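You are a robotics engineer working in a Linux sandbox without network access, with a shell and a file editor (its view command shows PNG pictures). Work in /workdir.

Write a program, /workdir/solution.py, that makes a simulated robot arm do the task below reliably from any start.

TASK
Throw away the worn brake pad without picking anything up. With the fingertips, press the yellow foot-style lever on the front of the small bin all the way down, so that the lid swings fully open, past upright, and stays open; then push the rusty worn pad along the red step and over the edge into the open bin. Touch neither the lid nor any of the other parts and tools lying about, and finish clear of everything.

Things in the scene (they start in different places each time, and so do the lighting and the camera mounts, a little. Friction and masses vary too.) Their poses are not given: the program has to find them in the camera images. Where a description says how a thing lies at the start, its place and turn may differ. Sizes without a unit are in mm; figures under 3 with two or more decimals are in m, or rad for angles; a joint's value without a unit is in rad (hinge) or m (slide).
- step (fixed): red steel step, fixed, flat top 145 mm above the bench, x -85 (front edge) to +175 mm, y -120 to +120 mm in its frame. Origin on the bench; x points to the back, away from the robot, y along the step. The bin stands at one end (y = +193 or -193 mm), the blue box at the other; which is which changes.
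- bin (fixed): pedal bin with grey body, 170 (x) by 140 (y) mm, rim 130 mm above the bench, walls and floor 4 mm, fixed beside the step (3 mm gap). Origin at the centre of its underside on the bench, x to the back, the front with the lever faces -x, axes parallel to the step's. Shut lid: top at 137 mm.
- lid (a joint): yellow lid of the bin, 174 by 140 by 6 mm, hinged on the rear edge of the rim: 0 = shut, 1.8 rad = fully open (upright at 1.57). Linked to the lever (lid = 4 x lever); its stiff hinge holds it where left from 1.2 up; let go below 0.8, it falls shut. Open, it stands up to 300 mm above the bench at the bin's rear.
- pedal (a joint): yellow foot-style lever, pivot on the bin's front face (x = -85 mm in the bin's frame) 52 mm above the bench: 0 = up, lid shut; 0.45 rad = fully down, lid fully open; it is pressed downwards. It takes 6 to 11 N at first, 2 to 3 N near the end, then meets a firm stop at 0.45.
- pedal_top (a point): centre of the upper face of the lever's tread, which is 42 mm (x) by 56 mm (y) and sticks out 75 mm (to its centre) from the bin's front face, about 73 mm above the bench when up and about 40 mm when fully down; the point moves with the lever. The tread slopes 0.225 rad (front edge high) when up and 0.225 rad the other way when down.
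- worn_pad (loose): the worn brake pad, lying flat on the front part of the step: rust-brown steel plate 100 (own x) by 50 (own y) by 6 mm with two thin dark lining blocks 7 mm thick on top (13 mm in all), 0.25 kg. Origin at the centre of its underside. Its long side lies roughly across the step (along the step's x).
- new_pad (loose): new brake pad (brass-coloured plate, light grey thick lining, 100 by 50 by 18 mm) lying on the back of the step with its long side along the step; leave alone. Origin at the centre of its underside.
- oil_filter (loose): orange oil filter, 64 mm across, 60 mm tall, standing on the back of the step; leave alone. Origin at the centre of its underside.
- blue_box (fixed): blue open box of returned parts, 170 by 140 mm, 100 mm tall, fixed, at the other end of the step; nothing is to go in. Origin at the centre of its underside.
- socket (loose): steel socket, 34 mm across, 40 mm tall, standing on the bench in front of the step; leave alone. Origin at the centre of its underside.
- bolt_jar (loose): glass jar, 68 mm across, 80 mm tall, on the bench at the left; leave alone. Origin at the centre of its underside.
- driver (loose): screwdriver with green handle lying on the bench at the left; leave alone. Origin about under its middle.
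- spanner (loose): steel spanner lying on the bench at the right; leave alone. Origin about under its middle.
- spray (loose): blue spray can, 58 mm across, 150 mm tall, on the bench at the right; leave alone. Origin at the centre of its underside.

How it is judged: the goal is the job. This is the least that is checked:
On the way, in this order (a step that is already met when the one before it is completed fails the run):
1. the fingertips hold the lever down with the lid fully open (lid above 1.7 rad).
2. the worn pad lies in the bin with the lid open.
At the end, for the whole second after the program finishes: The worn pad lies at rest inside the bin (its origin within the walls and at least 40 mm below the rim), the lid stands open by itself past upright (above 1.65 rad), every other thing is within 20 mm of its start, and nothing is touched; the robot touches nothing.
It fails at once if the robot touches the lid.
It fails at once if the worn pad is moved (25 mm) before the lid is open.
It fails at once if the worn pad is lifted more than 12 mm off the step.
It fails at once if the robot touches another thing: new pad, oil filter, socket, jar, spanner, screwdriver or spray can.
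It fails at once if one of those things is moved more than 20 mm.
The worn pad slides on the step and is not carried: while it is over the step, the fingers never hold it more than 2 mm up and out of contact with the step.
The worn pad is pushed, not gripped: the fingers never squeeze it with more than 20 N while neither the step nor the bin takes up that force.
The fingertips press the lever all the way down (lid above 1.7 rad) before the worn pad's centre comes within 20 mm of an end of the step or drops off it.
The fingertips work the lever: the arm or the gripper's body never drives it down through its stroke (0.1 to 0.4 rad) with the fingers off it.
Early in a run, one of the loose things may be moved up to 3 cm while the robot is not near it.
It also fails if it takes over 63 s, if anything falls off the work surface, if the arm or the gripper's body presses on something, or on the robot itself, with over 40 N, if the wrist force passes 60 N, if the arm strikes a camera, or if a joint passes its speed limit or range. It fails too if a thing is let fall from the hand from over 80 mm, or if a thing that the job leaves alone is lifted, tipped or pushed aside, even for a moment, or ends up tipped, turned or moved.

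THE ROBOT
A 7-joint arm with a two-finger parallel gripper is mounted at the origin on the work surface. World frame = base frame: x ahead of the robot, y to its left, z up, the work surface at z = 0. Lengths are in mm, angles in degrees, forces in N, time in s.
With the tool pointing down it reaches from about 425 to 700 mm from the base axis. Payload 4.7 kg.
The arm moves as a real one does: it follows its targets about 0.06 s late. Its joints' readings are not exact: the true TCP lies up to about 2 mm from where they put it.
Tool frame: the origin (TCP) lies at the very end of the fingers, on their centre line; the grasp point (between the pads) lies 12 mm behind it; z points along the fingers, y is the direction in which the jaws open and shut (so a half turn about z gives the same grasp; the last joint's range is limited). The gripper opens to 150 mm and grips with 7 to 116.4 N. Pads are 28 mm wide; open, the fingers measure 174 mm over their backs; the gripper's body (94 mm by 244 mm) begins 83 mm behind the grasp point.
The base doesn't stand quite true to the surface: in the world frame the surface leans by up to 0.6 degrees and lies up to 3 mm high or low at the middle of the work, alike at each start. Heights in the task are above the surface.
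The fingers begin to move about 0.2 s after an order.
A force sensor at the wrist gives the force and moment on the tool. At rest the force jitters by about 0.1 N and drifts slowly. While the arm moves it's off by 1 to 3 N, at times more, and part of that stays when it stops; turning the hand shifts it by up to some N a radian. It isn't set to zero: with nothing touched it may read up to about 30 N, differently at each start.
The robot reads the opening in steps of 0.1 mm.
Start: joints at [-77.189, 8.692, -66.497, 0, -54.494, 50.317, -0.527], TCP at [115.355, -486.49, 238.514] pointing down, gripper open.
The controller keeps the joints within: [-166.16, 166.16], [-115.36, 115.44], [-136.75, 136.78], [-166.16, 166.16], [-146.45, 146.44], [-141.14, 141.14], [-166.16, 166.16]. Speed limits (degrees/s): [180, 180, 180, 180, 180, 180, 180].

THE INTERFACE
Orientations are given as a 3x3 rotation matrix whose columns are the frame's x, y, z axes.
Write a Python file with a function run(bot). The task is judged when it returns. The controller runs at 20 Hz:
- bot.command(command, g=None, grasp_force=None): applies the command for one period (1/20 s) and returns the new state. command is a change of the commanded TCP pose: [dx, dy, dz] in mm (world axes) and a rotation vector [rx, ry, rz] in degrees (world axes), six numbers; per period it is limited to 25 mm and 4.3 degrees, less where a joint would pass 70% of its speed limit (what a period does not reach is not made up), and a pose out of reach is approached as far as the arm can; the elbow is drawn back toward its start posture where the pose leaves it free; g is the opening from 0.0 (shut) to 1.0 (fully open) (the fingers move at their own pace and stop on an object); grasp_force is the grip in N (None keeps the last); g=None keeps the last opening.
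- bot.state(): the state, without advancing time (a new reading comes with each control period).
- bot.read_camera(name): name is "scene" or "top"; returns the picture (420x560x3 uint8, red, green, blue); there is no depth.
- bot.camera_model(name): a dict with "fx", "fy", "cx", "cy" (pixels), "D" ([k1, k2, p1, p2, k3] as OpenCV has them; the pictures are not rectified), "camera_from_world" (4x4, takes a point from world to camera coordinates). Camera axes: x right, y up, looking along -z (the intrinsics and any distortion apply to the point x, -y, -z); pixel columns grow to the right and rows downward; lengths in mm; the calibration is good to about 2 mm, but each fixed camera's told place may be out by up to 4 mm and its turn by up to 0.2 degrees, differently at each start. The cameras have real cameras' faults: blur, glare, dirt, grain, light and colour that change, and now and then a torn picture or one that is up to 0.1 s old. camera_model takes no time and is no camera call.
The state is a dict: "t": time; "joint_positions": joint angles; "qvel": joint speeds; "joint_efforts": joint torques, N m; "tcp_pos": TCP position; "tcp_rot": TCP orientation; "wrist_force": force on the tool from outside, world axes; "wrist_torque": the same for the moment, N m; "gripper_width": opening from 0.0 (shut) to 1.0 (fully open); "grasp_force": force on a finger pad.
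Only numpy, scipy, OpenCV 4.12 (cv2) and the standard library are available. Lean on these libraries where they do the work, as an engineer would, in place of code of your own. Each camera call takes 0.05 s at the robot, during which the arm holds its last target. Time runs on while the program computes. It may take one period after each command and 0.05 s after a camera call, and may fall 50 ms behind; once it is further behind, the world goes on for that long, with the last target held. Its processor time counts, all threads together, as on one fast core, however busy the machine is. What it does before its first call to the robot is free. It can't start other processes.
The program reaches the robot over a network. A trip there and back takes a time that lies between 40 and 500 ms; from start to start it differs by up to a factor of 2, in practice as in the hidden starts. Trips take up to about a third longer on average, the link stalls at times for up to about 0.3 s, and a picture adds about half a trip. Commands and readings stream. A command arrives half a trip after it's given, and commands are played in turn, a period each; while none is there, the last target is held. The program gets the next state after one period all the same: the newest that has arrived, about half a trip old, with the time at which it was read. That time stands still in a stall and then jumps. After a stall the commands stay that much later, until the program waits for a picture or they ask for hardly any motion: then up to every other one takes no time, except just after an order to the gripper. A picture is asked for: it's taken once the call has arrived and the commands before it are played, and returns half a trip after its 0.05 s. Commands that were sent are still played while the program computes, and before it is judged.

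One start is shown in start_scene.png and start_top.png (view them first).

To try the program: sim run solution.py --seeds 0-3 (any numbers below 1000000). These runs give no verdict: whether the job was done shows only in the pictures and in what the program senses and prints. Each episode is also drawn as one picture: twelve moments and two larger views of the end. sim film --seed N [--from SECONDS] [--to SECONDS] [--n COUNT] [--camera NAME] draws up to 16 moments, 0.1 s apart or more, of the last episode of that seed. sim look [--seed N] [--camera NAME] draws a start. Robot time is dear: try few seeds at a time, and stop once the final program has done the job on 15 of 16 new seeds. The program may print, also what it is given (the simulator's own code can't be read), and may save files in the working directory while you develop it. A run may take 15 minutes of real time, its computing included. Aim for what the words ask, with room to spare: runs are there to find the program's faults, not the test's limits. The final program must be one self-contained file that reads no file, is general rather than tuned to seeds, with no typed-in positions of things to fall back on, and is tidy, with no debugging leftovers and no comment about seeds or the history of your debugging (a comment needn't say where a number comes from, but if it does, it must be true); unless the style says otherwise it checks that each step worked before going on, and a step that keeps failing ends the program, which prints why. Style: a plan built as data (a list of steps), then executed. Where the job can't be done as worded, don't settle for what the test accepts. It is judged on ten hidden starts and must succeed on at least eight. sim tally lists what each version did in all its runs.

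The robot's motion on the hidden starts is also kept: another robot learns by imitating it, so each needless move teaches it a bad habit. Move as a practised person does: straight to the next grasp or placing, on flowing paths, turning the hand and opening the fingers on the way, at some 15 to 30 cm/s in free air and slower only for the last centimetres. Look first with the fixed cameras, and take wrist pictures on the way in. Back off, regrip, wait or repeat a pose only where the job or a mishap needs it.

View /workdir/start_scene.png

View /workdir/start_top.png

```bash
cd /workdir; ls -la; sim --help; sim tally; python3 -c "import cv2,scipy,numpy;print(cv2.__version__,scipy.__version__,numpy.__version__)"; nproc
```

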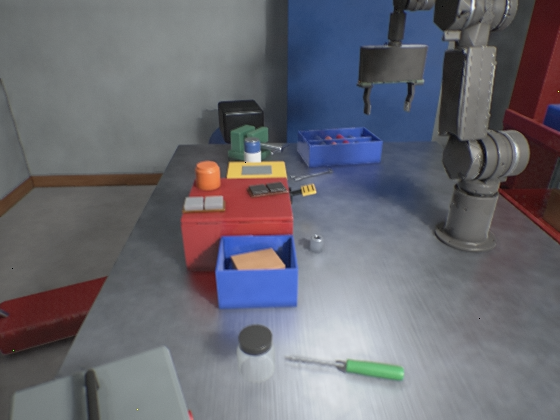

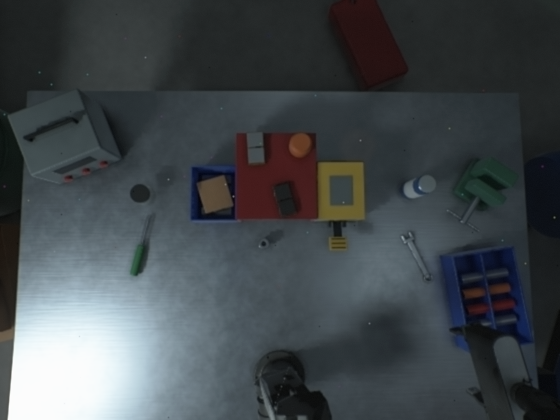

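```text
total 504
drwxr-xr-x  3 agent agent   4096 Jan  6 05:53 .
drwxr-xr-x 23 root  root    4096 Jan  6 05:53 ..
drwxr-xr-x  2 agent agent   4096 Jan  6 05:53 pics
-rw-r--r--  1 agent agent 280449 Jan  1  1970 start_scene.png
-rw-r--r--  1 agent agent 217573 Jan  1  1970 start_top.png
usage: sim [-h] {run,look,film,tally} ...

positional arguments:
  {run,look,film,tally}

options:
  -h, --help            show this help message and exit
no runs yet
4.12.0 1.16.1 2.3.5
4
```

```bash
cd /workdir; sim run --help; sim look --help; sim film --help; for s in 1 2 3; do sim look --seed $s; done; ls -la pics
```

```text
usage: sim run [-h] [--seeds SEEDS] [--film] program

positional arguments:
  program

options:
  -h, --help     show this help message and exit
  --seeds SEEDS
  --film
usage: sim look [-h] [--seed SEED] [--camera CAMERA]

options:
  -h, --help       show this help message and exit
  --seed SEED
  --camera CAMERA
usage: sim film [-h] [--seed SEED] [--from START] [--to STOP] [--n N]
                [--camera CAMERA]

options:
  -h, --help       show this help message and exit
  --seed SEED
  --from START
  --to STOP
  --n N
  --camera CAMERA
picture: /workdir/pics/look_1.png
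picture: /workdir/pics/look_2.png
picture: /workdir/pics/look_3.png
total 836
drwxr-xr-x 2 agent agent   4096 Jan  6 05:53 .
drwxr-xr-x 3 agent agent   4096 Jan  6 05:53 ..
-rw-r--r-- 1 agent agent 284766 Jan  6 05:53 look_1.png
-rw-r--r-- 1 agent agent 276641 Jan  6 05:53 look_2.png
-rw-r--r-- 1 agent agent 280464 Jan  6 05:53 look_3.png
```

View /workdir/pics/look_1.png

View /workdir/pics/look_2.png

View /workdir/pics/look_3.png

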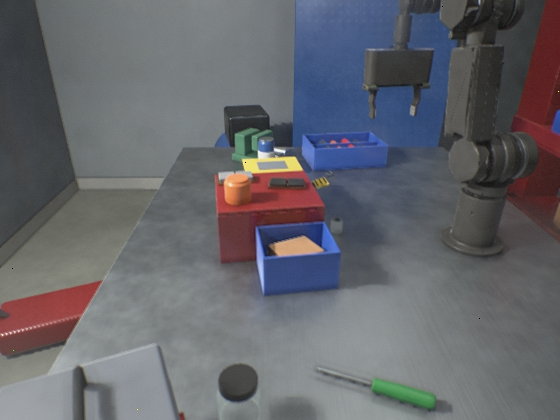

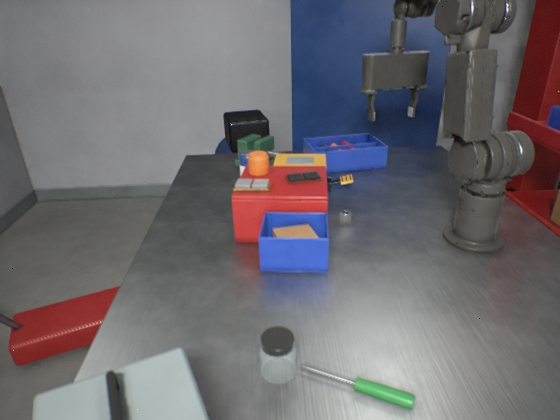

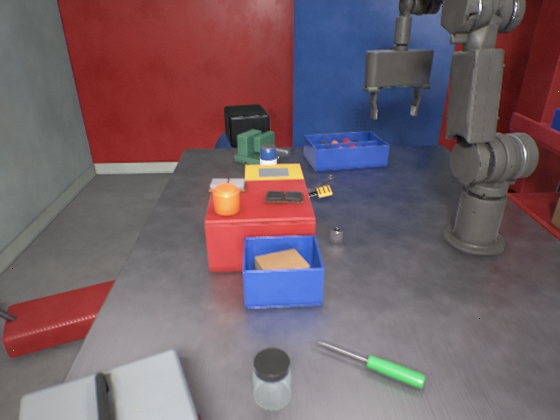

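```bash
cd /workdir; mkdir -p data; for s in $(seq 0 15); do sim look --seed $s --camera top >/dev/null; cp pics/look_$s*.png data/ 2>/dev/null; done; ls pics
cat > capture.py <<'E'
import numpy as np, pickle, time, os
def run(bot):
    s=bot.state(); print(s)
    d={'state':s}
    for n in ('top','scene'):
        d[n+'_m']=bot.camera_model(n); print(d[n+'_m'])
        d[n]=[]
        for i in range(3):
            d[n].append(bot.read_camera(n)); print(bot.state()['t'])
    k=len([f for f in os.listdir('/workdir/data') if f.startswith('cap')])
    pickle.dump(d,open(f'/workdir/data/cap{k}.pkl','wb'))
E
sim run capture.py --seeds 0
```

```text
look_1.png
look_10.png
look_11.png
look_12.png
look_13.png
look_14.png
look_15.png
look_16.png
look_17.png
look_18.png
look_19.png
look_2.png
look_3.png
look_4.png
look_5.png
look_6.png
look_7.png
look_8.png
look_9.png
seed 0: ran (2.2 s)
  peaks (forces smoothed over 0.04 s; joint_speed as a share of its limit): {'wrist_N': 3.92, 'joint_speed': 0.02}
  printed:
    {'t': 0.0, 'joint_positions': array([-77.14992384,   9.11393748, -67.12267622,   0.25754529,
           -54.78711974,  50.09443616,  -0.531711  ]), 'qvel': array([-0.17203529, -1.0336717 ,  1.08625269, -0.13711678,  0.00381582,
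            0.2124069 ,  0.04080637]), 'joint_efforts': array([-6.89533229e-02, -2.86970425e+01,  2.27756176e+01, -9.40340188e-01,
            2.63835189e+00,  1.16109395e-01,  7.09252296e-03]), 'tcp_pos': array([ 116.60033264, -481.45303362,  229.53092682]), 'tcp_rot': array([[-2.32519339e-01,  9.72591767e-01, -1.05124493e-04],
           [ 9.72396859e-01,  2.32474903e-01,  1.99941931e-02],
           [ 1.94706264e-02,  4.54681385e-03, -9.99800091e-01]]), 'wrist_force': array([  3.39907889,   6.40436054, -10.71909565]), 'wrist_torque': array([ 0.20238116, -0.22312274, -0.0724073 ]), 'grasp_force': 0.0, 'gripper_width': 1.0003467591357695}
    {'fx': 374.24333333333334, 'fy': 374.24333333333334, 'cx': 279.5, 'cy': 209.5, 'D': array([-0.05,  0.06,  0.  ,  0.  ,  0.  ]), 'camera_from_world': array([[-5.92622093e-03, -9.99970151e-01,  4.95747692e-03,
             1.19370129e+00],
           [ 9.92803077e-01, -5.29060890e-03,  1.19641383e-01,
            -5.51174138e+02],
           [-1.19611584e-01,  5.63081960e-03,  9.92804796e-01,
            -1.18294292e+03],
           [ 0.00000000e+00,  0.00000000e+00,  0.00000000e+00,
             1.00000000e+00]])}
    0.1167
    0.25
    0.4417
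    {'fx': 405.2241666666667, 'fy': 405.0491666666667, 'cx': 279.6808333333333, 'cy': 214.36499999999998, 'D': array([-7.390e-03, -5.318e-02, -5.800e-04,  2.000e-05,  3.621e-02]), 'camera_from_world': array([[-9.99721046e-01,  2.33881951e-02,  3.28975965e-03,
             5.27380949e+02],
           [-8.10769645e-03, -4.70661094e-01,  8.82276827e-01,
            -7.38887306e+01],
           [ 2.21832244e-02,  8.82004040e-01,  4.70719426e-01,
            -1.14894059e+03],
           [ 0.00000000e+00,  0.00000000e+00,  0.00000000e+00,
             1.00000000e+00]])}
    0.5667
    0.6917
    0.8667
1 run
```

```bash
cd /workdir; rm -f data/look*; python3 -c "
import cv2,numpy as np
ims=[cv2.imread(f'pics/look_{i}.png') for i in range(4,20)]
ims=[cv2.resize(i[90:310,140:440],None,fx=1.6,fy=1.6,interpolation=cv2.INTER_CUBIC) for i in ims]
cv2.imwrite('m.png',np.vstack([np.hstack(ims[r*4:r*4+4]) for r in range(4)]))"
```

View /workdir/m.png

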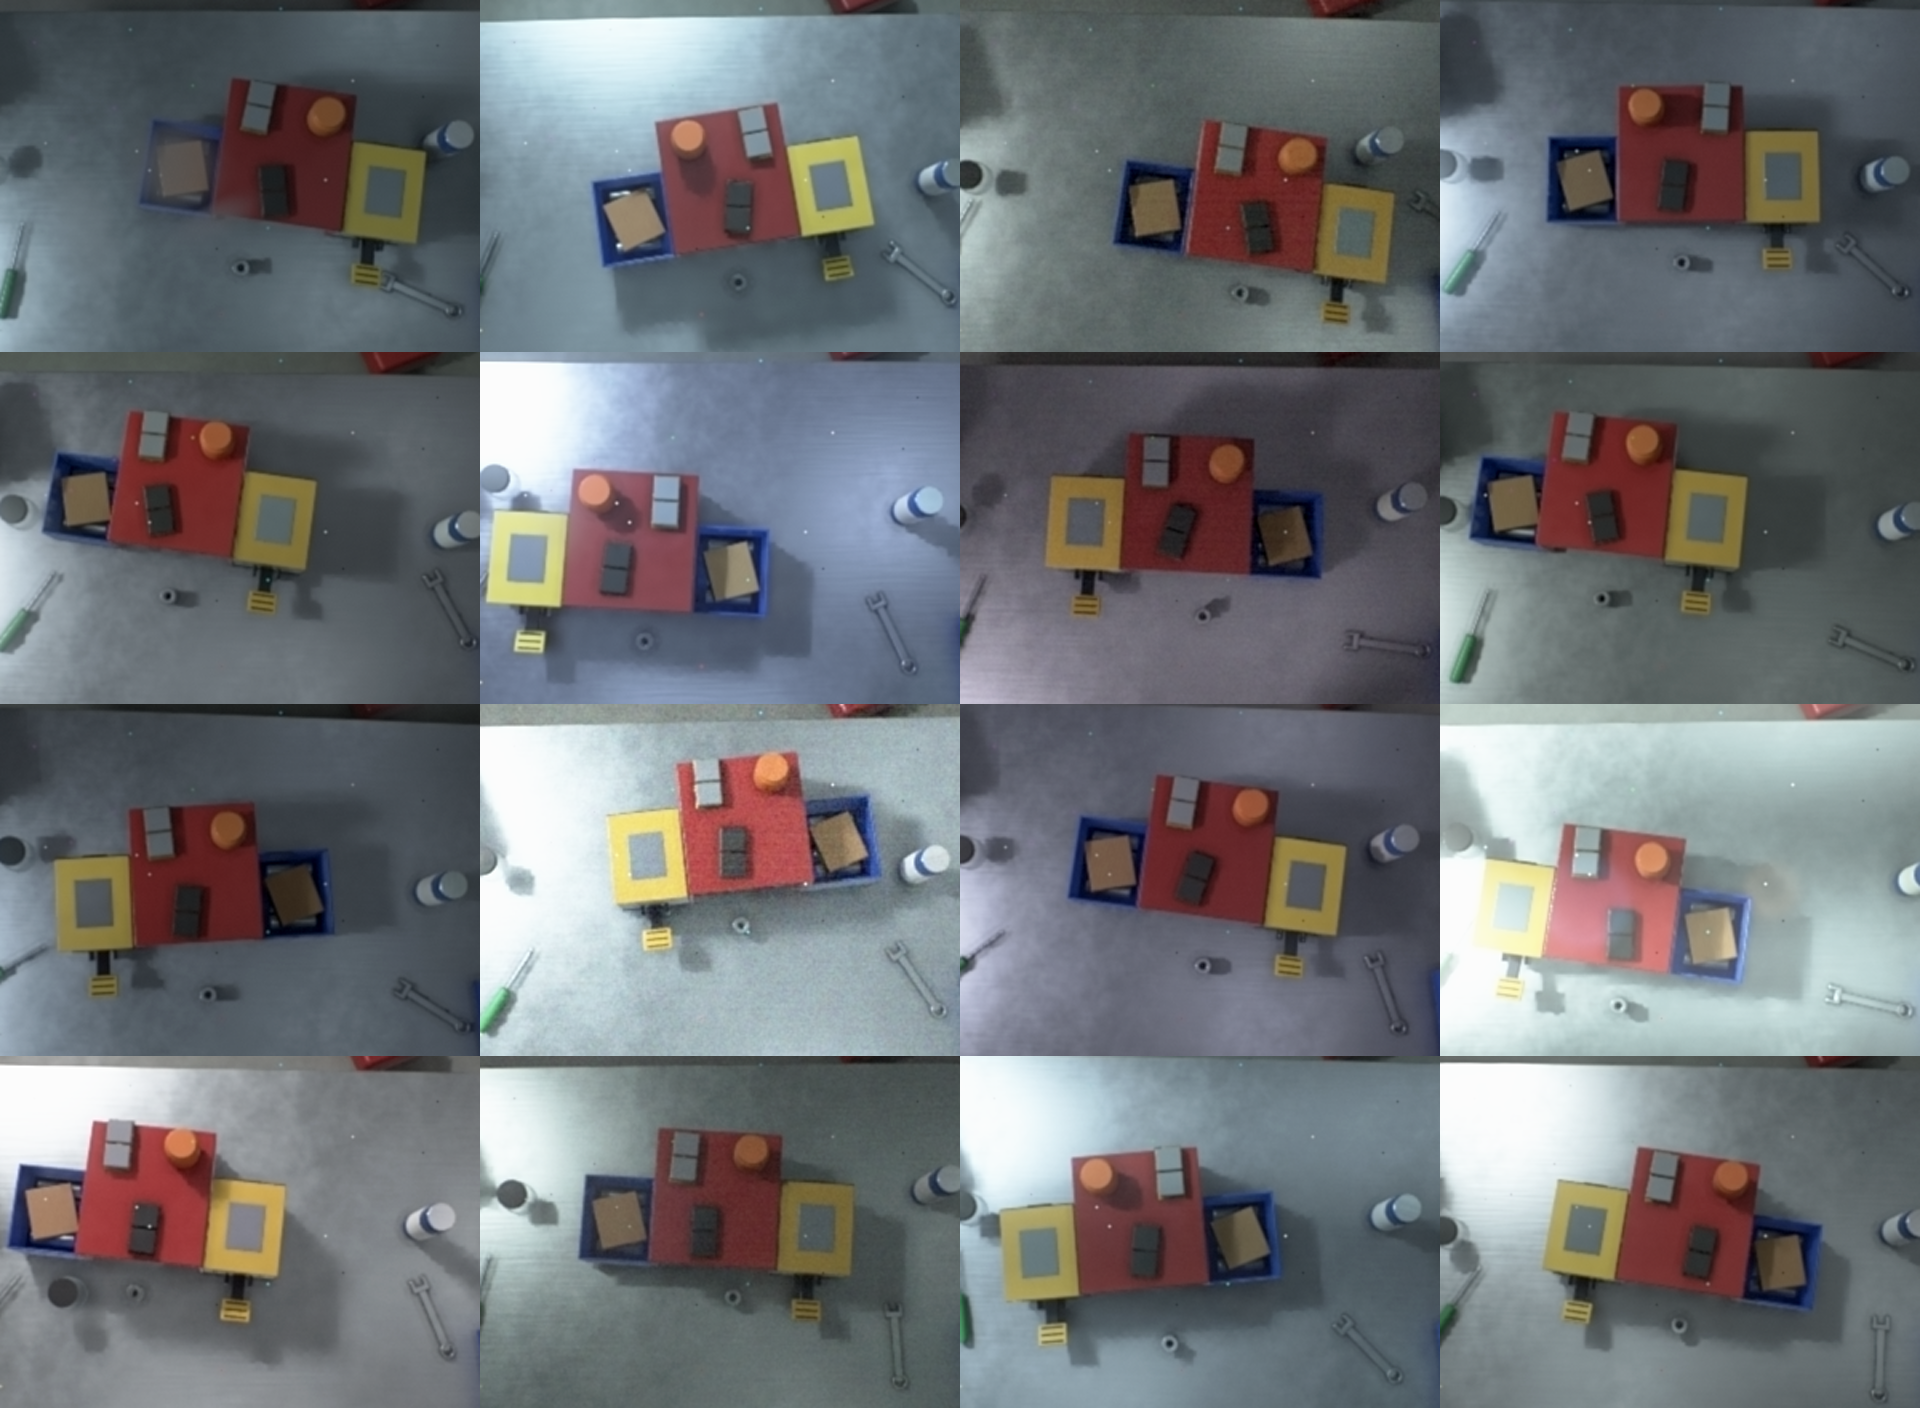

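```bash
cd /workdir; mkdir -p looks; time (for s in $(seq 100 179); do p=$(sim look --seed $s --camera top | sed 's/picture: //'); mv $p looks/top_$s.png; done); for i in $(seq 4 19); do mv pics/look_$i.png looks/top_$((i-4)).png; done
python3 -c "
import cv2,numpy as np,pickle
d=pickle.load(open('data/cap0.pkl','rb'))
for n in ('top','scene'):
    T=np.array(d[n+'_m']['camera_from_world']); print(np.linalg.inv(T)[:3,3])
a=np.mean(d['top'],0).astype(np.uint8)[...,::-1]; b=np.mean(d['scene'],0).astype(np.uint8)[...,::-1]
c=cv2.imread('pics/look_2.png')
cv2.imwrite('m.png',np.hstack([cv2.resize(a[120:290,220:440],None,fx=5,fy=5,interpolation=cv2.INTER_CUBIC),cv2.resize(c[0:170,310:470],None,fx=5,fy=5,interpolation=cv2.INTER_CUBIC)]))"; sim tally
```

View /workdir/m.png

```text
[ 405.72077803    4.93855705 1240.36872447]
[552.12197349 966.25920268 604.28401266]
version 1, capture.py: 1 runs, on seeds 0; peak wrist force 4 N, highest fall 0 mm, largest shift of a thing to be left alone 0 mm
The program as it stands hasn't run.

real	4m22.309s
user	0m3.427s
sys	0m0.960s
```

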